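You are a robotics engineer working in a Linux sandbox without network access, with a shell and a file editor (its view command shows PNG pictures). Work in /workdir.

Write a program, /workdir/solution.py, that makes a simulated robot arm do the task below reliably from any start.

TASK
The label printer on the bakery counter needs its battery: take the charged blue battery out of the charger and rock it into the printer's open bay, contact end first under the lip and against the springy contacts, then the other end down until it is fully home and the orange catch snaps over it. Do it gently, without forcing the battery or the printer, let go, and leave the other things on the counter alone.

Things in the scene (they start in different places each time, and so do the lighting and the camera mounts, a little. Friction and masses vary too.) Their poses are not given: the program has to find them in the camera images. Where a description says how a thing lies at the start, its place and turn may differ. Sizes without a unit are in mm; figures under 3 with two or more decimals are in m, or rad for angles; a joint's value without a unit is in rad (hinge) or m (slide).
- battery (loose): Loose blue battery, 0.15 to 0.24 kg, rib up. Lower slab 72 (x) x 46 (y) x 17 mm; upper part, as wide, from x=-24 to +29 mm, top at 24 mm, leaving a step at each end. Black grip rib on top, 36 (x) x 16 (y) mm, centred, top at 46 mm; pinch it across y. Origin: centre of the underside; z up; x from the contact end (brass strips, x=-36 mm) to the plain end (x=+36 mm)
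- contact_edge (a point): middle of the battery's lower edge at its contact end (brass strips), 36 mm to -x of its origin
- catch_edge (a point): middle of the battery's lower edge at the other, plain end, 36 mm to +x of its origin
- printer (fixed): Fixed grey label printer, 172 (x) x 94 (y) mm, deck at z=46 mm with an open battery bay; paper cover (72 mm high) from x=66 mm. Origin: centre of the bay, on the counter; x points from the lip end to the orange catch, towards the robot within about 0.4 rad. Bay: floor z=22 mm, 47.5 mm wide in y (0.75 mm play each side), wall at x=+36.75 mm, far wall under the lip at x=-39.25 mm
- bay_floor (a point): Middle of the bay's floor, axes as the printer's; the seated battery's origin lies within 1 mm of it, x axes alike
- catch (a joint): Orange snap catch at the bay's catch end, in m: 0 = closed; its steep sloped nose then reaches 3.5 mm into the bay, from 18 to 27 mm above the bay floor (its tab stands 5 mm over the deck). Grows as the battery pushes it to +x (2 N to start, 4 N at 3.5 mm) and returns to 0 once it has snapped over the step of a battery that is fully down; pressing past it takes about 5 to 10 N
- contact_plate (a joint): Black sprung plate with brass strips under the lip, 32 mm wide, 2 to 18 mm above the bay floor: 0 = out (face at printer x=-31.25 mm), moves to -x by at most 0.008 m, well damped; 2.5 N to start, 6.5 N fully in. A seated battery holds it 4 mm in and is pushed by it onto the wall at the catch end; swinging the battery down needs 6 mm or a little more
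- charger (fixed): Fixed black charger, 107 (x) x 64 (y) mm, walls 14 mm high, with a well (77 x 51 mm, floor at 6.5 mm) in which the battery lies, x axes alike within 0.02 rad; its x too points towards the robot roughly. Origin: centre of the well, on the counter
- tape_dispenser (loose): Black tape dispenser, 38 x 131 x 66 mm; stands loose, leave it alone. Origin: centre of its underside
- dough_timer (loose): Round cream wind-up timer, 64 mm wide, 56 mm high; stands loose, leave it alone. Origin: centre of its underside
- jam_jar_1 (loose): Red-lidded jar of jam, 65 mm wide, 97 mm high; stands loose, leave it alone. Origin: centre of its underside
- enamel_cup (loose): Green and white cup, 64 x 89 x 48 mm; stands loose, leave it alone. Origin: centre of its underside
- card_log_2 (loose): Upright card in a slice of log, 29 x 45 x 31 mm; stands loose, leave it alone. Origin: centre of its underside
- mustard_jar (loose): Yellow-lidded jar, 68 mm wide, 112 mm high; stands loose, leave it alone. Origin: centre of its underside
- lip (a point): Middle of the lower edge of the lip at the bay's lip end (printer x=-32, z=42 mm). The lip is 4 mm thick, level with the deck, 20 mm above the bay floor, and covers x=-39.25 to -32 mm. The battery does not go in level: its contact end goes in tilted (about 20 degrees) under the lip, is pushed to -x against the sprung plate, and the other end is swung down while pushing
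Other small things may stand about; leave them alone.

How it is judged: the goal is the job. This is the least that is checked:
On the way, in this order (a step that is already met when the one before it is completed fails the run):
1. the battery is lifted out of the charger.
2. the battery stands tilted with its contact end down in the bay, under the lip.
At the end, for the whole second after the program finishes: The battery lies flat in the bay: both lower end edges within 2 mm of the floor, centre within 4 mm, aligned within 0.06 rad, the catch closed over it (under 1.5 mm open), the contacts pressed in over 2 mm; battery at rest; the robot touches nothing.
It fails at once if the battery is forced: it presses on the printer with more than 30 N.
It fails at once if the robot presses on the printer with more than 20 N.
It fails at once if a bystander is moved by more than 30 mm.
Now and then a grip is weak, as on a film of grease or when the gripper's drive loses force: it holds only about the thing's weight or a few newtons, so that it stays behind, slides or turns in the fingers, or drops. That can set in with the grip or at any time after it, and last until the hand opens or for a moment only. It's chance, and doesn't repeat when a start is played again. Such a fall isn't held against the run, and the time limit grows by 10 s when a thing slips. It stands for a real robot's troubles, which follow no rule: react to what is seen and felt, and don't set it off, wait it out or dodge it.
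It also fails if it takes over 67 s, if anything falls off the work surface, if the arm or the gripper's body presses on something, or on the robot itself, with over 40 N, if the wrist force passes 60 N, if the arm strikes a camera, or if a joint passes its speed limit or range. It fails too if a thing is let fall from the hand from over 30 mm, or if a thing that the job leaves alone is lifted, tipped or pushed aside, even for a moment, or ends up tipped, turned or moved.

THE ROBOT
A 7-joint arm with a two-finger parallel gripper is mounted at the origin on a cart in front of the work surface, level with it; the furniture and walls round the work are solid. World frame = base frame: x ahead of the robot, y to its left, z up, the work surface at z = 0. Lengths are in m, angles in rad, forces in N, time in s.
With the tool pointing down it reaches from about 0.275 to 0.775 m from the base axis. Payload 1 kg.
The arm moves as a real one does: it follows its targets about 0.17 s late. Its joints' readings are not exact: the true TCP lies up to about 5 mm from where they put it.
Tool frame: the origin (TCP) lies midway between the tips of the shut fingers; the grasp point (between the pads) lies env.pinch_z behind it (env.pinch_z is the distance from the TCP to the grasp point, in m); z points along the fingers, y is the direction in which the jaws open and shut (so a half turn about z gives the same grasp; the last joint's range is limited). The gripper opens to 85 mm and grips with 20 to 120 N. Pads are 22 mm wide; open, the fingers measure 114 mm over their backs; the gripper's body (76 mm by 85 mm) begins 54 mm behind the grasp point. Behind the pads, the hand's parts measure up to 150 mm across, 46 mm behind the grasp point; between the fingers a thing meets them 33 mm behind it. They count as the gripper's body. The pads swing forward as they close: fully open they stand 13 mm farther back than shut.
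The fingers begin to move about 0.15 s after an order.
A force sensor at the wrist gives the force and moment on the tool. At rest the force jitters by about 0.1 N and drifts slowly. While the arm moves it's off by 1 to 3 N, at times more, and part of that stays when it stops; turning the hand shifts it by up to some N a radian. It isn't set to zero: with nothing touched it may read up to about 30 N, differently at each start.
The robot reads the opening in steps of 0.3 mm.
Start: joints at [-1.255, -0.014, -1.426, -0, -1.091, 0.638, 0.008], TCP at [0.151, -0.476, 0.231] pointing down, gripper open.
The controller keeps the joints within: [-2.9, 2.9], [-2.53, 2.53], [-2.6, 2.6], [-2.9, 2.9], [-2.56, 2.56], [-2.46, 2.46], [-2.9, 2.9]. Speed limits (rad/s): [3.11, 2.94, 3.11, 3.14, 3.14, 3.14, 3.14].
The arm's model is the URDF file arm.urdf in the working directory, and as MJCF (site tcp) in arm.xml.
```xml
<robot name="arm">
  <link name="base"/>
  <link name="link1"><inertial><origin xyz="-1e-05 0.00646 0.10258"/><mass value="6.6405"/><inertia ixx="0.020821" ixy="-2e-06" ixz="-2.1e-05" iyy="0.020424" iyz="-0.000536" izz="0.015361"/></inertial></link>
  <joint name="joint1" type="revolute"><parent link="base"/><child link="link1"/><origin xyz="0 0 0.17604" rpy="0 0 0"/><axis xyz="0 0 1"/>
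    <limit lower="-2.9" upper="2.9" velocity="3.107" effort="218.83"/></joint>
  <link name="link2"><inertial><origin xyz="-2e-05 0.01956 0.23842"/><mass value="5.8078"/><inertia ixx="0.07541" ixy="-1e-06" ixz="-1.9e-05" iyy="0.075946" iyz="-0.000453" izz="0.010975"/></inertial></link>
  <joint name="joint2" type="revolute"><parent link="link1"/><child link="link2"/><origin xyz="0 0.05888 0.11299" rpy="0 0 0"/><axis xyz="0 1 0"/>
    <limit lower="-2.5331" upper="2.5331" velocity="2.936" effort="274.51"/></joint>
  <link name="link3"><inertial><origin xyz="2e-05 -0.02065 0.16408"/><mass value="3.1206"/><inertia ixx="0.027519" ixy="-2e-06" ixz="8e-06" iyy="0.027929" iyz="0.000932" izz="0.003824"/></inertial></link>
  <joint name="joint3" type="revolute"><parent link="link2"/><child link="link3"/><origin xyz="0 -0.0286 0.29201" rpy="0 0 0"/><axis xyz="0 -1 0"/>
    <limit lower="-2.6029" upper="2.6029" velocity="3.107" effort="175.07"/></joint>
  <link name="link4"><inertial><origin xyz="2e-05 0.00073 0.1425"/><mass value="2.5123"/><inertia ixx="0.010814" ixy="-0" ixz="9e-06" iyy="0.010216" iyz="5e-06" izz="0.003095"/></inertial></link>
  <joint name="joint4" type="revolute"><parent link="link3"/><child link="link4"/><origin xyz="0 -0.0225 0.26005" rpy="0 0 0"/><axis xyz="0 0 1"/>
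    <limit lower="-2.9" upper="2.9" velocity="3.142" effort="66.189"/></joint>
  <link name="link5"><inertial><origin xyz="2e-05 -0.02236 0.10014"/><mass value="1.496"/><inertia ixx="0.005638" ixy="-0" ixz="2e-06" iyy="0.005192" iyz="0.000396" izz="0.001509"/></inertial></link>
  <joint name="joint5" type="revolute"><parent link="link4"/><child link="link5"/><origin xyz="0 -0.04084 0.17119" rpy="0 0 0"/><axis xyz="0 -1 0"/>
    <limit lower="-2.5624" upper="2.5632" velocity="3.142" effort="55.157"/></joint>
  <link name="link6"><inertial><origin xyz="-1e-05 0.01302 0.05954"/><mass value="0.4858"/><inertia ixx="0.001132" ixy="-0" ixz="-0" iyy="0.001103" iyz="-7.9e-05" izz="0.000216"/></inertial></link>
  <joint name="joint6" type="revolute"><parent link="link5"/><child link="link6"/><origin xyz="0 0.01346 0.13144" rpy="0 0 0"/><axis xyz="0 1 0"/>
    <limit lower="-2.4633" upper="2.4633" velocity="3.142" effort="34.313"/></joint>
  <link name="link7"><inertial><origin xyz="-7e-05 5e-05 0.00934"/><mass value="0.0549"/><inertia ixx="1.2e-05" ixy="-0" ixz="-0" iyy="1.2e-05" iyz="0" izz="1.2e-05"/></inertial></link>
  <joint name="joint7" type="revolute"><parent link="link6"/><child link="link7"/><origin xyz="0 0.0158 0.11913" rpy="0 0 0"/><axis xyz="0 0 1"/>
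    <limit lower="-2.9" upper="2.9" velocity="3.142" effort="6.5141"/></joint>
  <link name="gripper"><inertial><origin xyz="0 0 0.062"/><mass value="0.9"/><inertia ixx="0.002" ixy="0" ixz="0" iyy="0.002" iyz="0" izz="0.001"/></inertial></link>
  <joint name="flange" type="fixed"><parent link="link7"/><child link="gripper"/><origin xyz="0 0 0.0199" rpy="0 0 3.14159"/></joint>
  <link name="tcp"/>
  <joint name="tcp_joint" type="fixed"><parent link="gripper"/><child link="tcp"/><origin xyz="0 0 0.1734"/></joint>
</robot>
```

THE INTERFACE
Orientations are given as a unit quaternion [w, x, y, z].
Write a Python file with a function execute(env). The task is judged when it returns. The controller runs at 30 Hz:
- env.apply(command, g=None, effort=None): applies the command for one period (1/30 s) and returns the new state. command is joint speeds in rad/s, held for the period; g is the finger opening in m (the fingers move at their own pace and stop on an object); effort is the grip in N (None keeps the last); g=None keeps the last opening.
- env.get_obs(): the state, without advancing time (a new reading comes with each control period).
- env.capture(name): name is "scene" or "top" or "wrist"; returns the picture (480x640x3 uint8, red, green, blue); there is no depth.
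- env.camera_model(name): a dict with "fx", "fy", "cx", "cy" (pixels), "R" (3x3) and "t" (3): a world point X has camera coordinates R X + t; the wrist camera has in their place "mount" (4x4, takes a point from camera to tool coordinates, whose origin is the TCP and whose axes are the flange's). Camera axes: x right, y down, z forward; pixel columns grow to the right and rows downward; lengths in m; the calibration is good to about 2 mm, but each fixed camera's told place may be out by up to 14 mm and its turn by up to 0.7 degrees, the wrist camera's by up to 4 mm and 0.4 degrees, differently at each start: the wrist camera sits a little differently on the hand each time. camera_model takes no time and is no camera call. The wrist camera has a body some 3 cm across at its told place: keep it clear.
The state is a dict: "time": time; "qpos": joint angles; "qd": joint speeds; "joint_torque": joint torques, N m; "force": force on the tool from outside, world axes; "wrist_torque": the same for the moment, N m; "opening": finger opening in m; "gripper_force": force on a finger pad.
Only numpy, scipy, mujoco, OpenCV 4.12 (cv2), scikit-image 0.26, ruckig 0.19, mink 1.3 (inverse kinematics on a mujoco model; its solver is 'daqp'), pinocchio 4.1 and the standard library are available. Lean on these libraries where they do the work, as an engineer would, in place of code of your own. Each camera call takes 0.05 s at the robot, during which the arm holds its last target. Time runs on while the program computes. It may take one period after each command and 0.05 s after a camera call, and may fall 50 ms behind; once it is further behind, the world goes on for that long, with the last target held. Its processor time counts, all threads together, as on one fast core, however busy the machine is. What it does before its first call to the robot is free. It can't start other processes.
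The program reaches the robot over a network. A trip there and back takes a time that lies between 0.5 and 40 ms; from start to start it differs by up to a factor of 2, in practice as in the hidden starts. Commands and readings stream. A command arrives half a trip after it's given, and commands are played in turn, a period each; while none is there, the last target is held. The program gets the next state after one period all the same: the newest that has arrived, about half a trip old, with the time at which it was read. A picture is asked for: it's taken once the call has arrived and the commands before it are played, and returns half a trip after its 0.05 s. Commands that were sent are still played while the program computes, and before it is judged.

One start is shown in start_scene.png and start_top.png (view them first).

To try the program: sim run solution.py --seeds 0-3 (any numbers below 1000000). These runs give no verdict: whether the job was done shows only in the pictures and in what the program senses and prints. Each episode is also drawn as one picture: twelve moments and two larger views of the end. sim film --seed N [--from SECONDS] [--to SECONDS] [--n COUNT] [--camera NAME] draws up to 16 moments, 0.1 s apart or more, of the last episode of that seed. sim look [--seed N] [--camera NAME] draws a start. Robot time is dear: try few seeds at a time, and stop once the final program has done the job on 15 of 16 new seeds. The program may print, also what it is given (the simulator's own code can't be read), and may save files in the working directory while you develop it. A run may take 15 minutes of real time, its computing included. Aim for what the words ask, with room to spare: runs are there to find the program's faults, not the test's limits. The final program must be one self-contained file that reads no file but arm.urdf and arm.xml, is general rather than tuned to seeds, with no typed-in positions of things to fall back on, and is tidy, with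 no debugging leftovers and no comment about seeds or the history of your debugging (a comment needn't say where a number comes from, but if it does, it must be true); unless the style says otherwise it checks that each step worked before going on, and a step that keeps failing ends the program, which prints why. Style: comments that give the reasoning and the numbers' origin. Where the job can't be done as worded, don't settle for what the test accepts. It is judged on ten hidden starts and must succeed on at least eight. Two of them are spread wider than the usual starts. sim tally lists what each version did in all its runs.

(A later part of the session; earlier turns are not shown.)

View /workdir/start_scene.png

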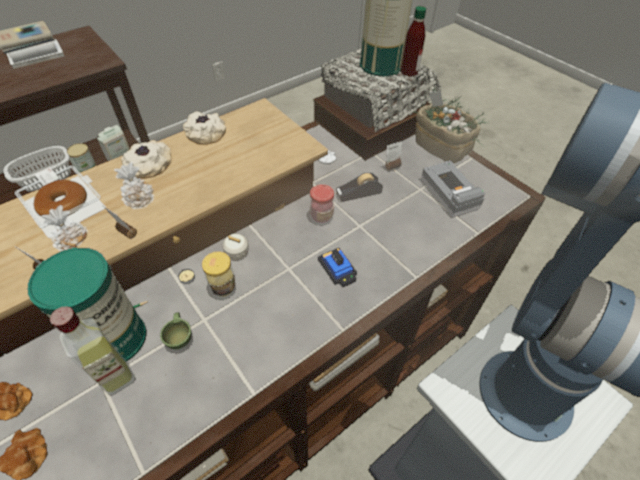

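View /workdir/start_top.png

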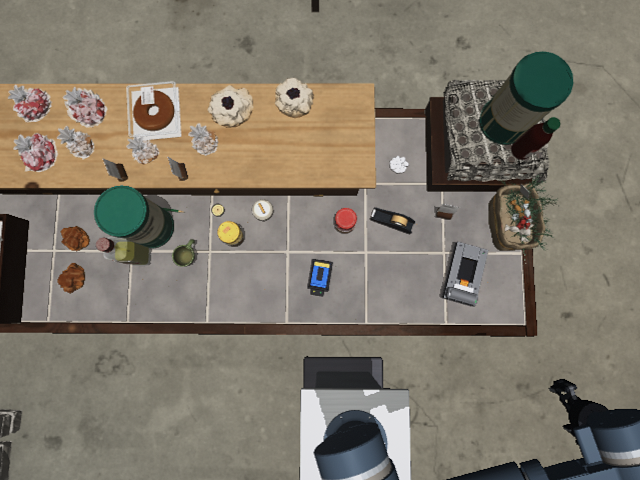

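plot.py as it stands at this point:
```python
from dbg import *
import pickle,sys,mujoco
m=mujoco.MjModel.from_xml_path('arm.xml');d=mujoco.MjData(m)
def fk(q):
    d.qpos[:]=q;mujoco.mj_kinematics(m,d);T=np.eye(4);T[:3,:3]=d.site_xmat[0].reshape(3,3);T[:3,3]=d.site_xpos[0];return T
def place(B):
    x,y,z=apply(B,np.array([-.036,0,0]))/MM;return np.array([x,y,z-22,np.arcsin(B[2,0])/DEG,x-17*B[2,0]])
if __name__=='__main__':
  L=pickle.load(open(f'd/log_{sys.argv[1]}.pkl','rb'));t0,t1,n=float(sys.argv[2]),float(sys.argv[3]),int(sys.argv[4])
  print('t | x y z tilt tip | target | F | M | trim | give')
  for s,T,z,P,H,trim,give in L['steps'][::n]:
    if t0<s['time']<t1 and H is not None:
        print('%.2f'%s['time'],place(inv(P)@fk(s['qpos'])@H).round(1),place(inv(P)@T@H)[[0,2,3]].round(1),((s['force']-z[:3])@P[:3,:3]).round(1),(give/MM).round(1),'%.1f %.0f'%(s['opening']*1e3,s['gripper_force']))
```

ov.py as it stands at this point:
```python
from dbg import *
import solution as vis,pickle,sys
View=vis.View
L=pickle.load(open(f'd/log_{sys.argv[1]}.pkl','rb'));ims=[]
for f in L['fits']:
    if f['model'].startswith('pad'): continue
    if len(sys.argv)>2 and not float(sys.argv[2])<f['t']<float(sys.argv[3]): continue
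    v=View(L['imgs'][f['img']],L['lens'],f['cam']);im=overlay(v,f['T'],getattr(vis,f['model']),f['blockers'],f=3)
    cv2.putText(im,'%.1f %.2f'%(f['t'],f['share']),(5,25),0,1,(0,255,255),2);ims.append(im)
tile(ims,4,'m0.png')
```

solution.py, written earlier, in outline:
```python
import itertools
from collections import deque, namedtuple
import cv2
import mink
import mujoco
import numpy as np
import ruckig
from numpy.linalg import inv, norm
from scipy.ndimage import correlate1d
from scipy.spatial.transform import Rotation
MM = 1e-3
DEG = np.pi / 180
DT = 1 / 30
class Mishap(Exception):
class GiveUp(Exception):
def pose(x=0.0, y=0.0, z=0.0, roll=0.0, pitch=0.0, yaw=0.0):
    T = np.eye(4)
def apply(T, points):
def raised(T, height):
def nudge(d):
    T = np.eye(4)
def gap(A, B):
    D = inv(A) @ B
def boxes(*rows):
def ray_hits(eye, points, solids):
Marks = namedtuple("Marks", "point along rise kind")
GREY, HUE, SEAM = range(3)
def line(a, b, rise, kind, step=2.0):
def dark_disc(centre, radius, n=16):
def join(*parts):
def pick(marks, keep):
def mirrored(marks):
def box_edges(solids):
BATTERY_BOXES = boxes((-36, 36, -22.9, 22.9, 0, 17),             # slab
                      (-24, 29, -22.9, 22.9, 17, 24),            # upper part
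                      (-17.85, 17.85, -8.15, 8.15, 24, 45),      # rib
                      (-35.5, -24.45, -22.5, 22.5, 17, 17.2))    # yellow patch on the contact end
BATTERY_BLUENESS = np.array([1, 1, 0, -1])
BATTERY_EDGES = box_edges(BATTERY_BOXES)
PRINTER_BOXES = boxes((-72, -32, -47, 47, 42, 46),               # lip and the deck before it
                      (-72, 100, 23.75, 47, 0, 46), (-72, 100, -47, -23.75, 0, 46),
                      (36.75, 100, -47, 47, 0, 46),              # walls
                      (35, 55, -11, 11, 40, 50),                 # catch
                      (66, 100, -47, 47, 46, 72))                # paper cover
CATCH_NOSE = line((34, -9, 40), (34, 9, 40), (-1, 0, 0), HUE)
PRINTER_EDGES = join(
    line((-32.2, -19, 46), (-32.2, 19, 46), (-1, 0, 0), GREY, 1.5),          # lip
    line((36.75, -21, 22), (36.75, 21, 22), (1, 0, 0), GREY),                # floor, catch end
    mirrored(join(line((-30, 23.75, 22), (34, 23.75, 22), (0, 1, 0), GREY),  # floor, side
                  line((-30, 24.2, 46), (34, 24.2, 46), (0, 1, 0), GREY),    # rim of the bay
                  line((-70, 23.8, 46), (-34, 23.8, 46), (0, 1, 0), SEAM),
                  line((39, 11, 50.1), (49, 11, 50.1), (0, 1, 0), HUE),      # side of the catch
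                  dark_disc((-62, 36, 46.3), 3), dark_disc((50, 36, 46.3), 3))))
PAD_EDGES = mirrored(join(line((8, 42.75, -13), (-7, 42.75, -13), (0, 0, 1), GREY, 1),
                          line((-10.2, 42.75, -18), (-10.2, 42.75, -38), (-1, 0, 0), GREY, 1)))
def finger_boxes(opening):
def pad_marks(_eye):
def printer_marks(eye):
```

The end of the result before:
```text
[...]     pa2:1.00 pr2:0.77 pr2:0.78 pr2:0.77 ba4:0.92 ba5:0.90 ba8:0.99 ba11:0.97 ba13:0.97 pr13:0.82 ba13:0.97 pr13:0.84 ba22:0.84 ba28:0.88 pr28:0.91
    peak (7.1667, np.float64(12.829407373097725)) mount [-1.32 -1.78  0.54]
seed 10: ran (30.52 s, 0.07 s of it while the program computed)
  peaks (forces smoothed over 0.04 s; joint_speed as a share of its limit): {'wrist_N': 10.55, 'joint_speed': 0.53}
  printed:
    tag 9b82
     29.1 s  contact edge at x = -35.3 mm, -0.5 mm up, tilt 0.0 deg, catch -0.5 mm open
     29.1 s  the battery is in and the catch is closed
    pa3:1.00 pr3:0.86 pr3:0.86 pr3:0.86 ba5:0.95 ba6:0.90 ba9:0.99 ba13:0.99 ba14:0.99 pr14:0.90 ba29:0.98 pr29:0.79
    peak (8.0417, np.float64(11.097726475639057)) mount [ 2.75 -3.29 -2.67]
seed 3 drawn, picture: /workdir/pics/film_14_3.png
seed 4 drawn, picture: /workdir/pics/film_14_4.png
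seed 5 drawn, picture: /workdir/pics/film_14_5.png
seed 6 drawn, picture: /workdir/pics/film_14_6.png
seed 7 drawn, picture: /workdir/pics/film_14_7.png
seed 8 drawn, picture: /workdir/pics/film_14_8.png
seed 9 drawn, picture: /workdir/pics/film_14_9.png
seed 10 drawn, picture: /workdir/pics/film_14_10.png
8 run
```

```bash
cd /workdir; cat > t11.py <<'E'
from plot import *
import solution as S,glob
ims=[];D=[]
for fn in sorted(glob.glob('d/log_*')):
    L=pickle.load(open(fn,'rb'));P=[f for f in L['fits'] if f['model']=='printer_marks'];B=[f for f in L['fits'] if f['model']=='battery_marks']
    h=[p for p in P if 10<p['t']<17][-1];dd=gap(P[0]['T'],h['T'])[:3]*1e3;D.append(dd)
    # height of the rear edge when the catch snapped (jump in Fx)
    st=[l for l in L['steps'] if l[4] is not None and l[0]['time']>20];pl=np.array([place(inv(l[3])@fk(l[0]['qpos'])@l[4]) for l in st]);F=np.array([(l[0]['force']-l[2])@l[3][:3,:3] for l in st])
    k=np.where(pl[4:,3]<2.5)[0];i=k[np.argmax((F[4:,0]-F[:-4,0])[k]*(pl[k,3]>-1.2))]+1
    print(fn[-8:-4],'first->hover',dd,'hover->end',gap(h['T'],P[-1]['T'])[:3]*1e3,'bat/hoverP',place(inv(h['T'])@B[-1]['T'])[:3],'snap rear %.1f'%(pl[i,2]+72*np.sin(pl[i,3]*DEG)),'end',pl[-1],F[-1].round(1),'Fmax',F.max(0).round(1),F.min(0).round(1))
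    if fn[-8:-4] in('e851','8344','9d63'):
        for f in(B[-1],P[-1]): ims.append(overlay(S.View(L['imgs'][f['img']],L['lens'],f['cam']),f['T'],getattr(S,f['model']),f['blockers'],f=5 if f is B[-1] else 3))
print(np.mean(D,0),np.std(D,0));tile(ims[::2]+ims[1::2],3,'m1.png')
E
python t11.py; python plot.py d5be 18 22 4; python plot.py d5be 24 33 8; python ov.py d5be 18.5 25.5
```

View /workdir/m1.png

View /workdir/m0.png

```text
0325 first->hover [-0.67 -0.06 -0.15] hover->end [0.   0.68 0.26] bat/hoverP [-35.16   0.46  -0.86] snap rear 1.0 end [-37.17   0.19   1.56  -1.92 -36.6 ] [4.6 4.6 4.6] Fmax [6.1 4.9 4.6] [ 2.2  0.3 -2. ]
8344 first->hover [ 0.73  1.25 -1.08] hover->end [-0.98 -0.5   1.87] bat/hoverP [-35.82  -0.05  -0.39] snap rear 1.4 end [-36.96   0.03   0.84  -0.59 -36.79] [ 4.6 -0.7  2.6] Fmax [6.  0.4 3.1] [ 1.7 -2.  -1.3]
9b82 first->hover [-0.35 -0.47 -0.04] hover->end [-0.39  0.83  0.22] bat/hoverP [-35.76   0.56  -0.35] snap rear 0.2 end [-37.05   0.51   0.97  -1.65 -36.56] [4.5 2.4 2.6] Fmax [6.3 3.1 3. ] [ 1.5  0.1 -1.6]
9d63 first->hover [ 0.71  1.64 -1.08] hover->end [-1.44 -0.35  2.14] bat/hoverP [-36.08  -0.2    0.22] snap rear 1.4 end [-37.43   0.02   1.4   -1.5  -36.98] [ 5.9 -0.5  5.2] Fmax [6.  0.6 5.2] [ 1.3 -1.6 -1.6]
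b2df first->hover [ 1.31  0.97 -0.74] hover->end [-1.27 -0.15  1.25] bat/hoverP [-36.63   0.37   0.64] snap rear 2.2 end [-37.38   0.52   1.86  -1.43 -36.95] [ 4.6 -1.5  7.9] Fmax [6.6 0.6 7.9] [ 0.9 -2.  -1.2]
bc4c first->hover [-0.3  -0.28 -0.06] hover->end [-0.56  0.93  0.14] bat/hoverP [-35.7    0.39  -0.89] snap rear 0.8 end [-37.12   0.67   1.7   -2.16 -36.48] [4.4 4.8 5.8] Fmax [6.1 4.9 5.8] [ 0.9  0.8 -2.3]
cd63 first->hover [-0.22  0.97 -1.13] hover->end [-0.97 -0.13  1.97] bat/hoverP [-35.22  -0.05   0.12] snap rear 0.8 end [-36.53  -0.1    0.64  -0.53 -36.38] [4.8 0.  1. ] Fmax [6.4 1.8 3.2] [ 2.2 -1.8 -1.3]
d0bb first->hover [-0.08 -1.07 -0.9 ] hover->end [-0.73  1.17  0.68] bat/hoverP [-35.74   0.72  -0.95] snap rear 0.7 end [-36.94   0.59   1.08  -1.47 -36.51] [4.9 3.8 4.6] Fmax [6.9 3.9 4.6] [ 1.4 -0.8 -1.8]
d37f first->hover [-0.56 -0.17 -0.88] hover->end [-0.07  0.7   0.86] bat/hoverP [-35.38   0.17  -0.47] snap rear 1.4 end [-36.61   0.3    0.62  -0.55 -36.45] [4.9 0.9 2.4] Fmax [6.3 1.9 3.1] [ 1.7 -0.3 -1.6]
d5be first->hover [-0.45  0.69 -0.58] hover->end [-0.04  0.03  0.83] bat/hoverP [-35.23   0.    -0.06] snap rear 0.0 end [-37.03  -0.1    0.83  -1.63 -36.55] [5.6 0.4 1.4] Fmax [8.  1.9 3.8] [-0.1 -1.3 -2.9]
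e851 first->hover [ 0.27  1.37 -0.86] hover->end [-1.05 -0.37  2.12] bat/hoverP [-35.56  -0.21  -0.46] snap rear 1.6 end [-37.25  -0.16   1.26  -1.33 -36.85] [ 5.9 -0.5  5.1] Fmax [7.1 1.9 5.1] [-0.2 -2.3 -2. ]
[ 0.04  0.44 -0.68] [0.61 0.84 0.4 ]
t | x y z tilt tip | target | F | M | trim | give
18.01 [-20.8  -0.    7.9  26.9 -28.5] [-20.7   5.8  27. ] [ 0.1 -0.   0.4] [0. 0. 0.] 14.6 58
18.19 [-21.3   0.1   6.3  26.9 -29. ] [-21.1   4.6  27. ] [0.3 0.1 0.1] [0. 0. 0.] 14.6 58
18.32 [-21.7   0.3   5.4  26.9 -29.4] [-21.5   3.6  27. ] [-0.3  0.1  0.1] [0. 0. 0.] 14.6 58
18.46 [-22.    0.2   4.5  26.9 -29.7] [-21.7   2.8  27. ] [-0.   0.2  0.1] [0. 0. 0.] 14.6 58
18.64 [-22.4   0.2   3.3  26.9 -30.1] [-22.    2.1  27. ] [-0.2  0.   0.1] [0. 0. 0.] 14.6 58
18.77 [-22.7   0.1   3.   26.9 -30.4] [-22.7   1.9  26.8] [-0.   0.2  0.3] [0. 0. 0.] 14.6 58
18.91 [-23.5   0.1   2.7  26.8 -31.1] [-23.6   1.7  26.5] [ 1.4 -0.   0.6] [0. 0. 0.] 14.6 58
19.04 [-23.5   0.1   1.2  26.6 -31.1] [-24.5   1.6  26.2] [1.2 0.2 0.5] [0. 0. 0.] 14.6 58
19.23 [-24.6   0.    1.5  26.2 -32.1] [-25.3   1.4  26. ] [1.2 0.2 0.4] [0. 0. 0.] 14.6 58
19.36 [-25.8   0.1   2.   25.9 -33.2] [-26.1   1.3  25.7] [ 1.2 -0.3  0.5] [0. 0. 0.] 14.6 57
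19.49 [-26.5   0.1   2.   25.7 -33.9] [-26.9   1.1  25.5] [ 1.5 -0.3  0.7] [0. 0. 0.] 14.6 57
19.62 [-27.3  -0.1   1.8  25.5 -34.6] [-27.7   1.   25.2] [ 1.6 -0.4  0.8] [0. 0. 0.] 14.6 56
t | x y z tilt tip | target | F | M | trim | give
24.32 [-24.1   0.5  -0.9  23.5 -30.9] [-23.4  -1.4  23.6] [0.4 0.3 2.5] [0.  0.  0.5] 14.6 60
24.58 [-24.1   0.5  -0.8  23.5 -30.9] [-23.4  -1.4  23.6] [0.3 0.3 2.5] [0.  0.  0.5] 14.6 60
24.90 [-24.6   0.5   0.9  23.3 -31.3] [-25.3  -0.3  23.4] [ 0.4  0.4 -1.2] [0. 0. 0.] 14.6 59
25.22 [-25.6   0.2   0.3  23.6 -32.4] [-26.9  -0.1  23.6] [ 3.4 -0.3 -0.6] [0. 0. 0.] 14.6 59
25.48 [-27.3   0.2   0.3  23.7 -34.1] [-28.4   0.   23.7] [ 4.3 -1.3 -1.7] [0. 0. 0.] 14.6 59
25.81 [-29.2   0.2   0.5  23.8 -36. ] [-29.8   0.1  23.8] [ 5.2 -0.8 -2.2] [0. 0. 0.] 14.6 59
26.07 [-30.2   0.2   0.6  23.9 -37.1] [-31.1   0.3  24. ] [ 5.7 -0.3 -2.6] [0. 0. 0.] 14.6 59
26.39 [-30.9   0.2   0.6  24.  -37.9] [-31.8   0.3  23.3] [ 5.6 -0.5 -1.6] [0. 0. 0.] 14.6 59
26.66 [-31.6   0.1   0.2  23.2 -38.3] [-32.1   0.3  22.2] [ 6.8 -0.2  2.8] [0. 0. 0.] 14.6 60
26.98 [-31.9   0.1   0.1  22.1 -38.3] [-32.4   0.3  21. ] [ 7.5 -0.3  3.6] [0. 0. 0.] 14.6 60
27.29 [-32.7   0.1   0.1  20.8 -38.7] [-32.7   0.3  19.9] [ 7.1 -0.5  3. ] [0. 0. 0.] 14.6 60
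27.56 [-32.9   0.1   0.1  19.9 -38.6] [-33.    0.3  18.8] [ 7.2 -0.5  3.7] [0. 0. 0.] 14.6 60
27.88 [-32.9   0.1   0.1  18.7 -38.3] [-33.3   0.3  17.7] [ 6.6 -0.3  3.4] [0. 0. 0.] 14.6 60
28.14 [-33.8   0.2   0.2  17.6 -38.9] [-33.7   0.3  16.6] [ 5.8 -0.2  2.8] [0. 0. 0.] 14.6 60
28.47 [-34.8   0.3   0.3  16.1 -39.5] [-34.1   0.3  15.2] [4.5 0.1 0.9] [0. 0. 0.] 14.6 60
28.73 [-35.    0.1   0.8  14.4 -39.2] [-34.6   0.3  13.3] [ 3.7  1.6 -0.9] [0. 0. 0.] 14.6 59
29.05 [-35.4  -0.    0.9  12.5 -39.1] [-35.1   0.3  11.4] [ 3.3  1.9 -2.7] [0. 0. 0.] 14.6 59
29.37 [-35.8  -0.1   1.   10.2 -38.8] [-35.6   0.3   9.4] [ 3.6  1.1 -2.8] [0. 0. 0.] 14.6 59
29.63 [-36.3  -0.1   1.    8.6 -38.8] [-35.7   0.3   7.5] [ 3.5  0.8 -2.4] [0. 0. 0.] 14.6 59
29.95 [-36.3  -0.1   1.2   6.5 -38.3] [-35.8   0.3   5.6] [ 3.7  0.3 -1.5] [0. 0. 0.] 14.6 59
30.22 [-36.8  -0.1   1.2   4.8 -38.2] [-35.9   0.3   4. ] [ 3.3  0.4 -0.9] [0. 0. 0.] 14.6 60
30.53 [-36.6  -0.    1.2   3.4 -37.6] [-36.    0.3   2.9] [ 2.8  0.2 -1.7] [0. 0. 0.] 14.6 59
30.80 [-36.8  -0.    1.1   2.4 -37.5] [-36.1   0.3   1.9] [ 2.7  0.5 -1.4] [0. 0. 0.] 14.6 60
31.12 [-36.8  -0.    1.1   1.4 -37.2] [-36.3   0.3   1.2] [ 2.6  0.7 -1.5] [0. 0. 0.] 14.6 60
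31.39 [-37.    0.    1.1   0.8 -37.3] [-36.4   0.3   0.5] [ 2.4  0.8 -1.3] [0. 0. 0.] 14.6 60
31.71 [-37.1  -0.    1.1   0.2 -37.2] [-36.6   0.3  -0.1] [ 2.4  0.8 -1.3] [0. 0. 0.] 14.6 60
31.98 [-37.3   0.    1.1  -0.4 -37.2] [-36.8   0.3  -0.7] [ 2.5  1.2 -1.3] [0. 0. 0.] 14.6 60
32.29 [-36.7  -0.    0.6  -0.9 -36.4] [-37.    0.3  -1.3] [ 5.1  0.6 -0.6] [0. 0. 0.] 14.6 60
32.61 [-37.   -0.1   0.8  -1.6 -36.5] [-36.9   0.7  -1.4] [5.6 0.4 1.4] [0. 0. 0.] 14.6 60
```

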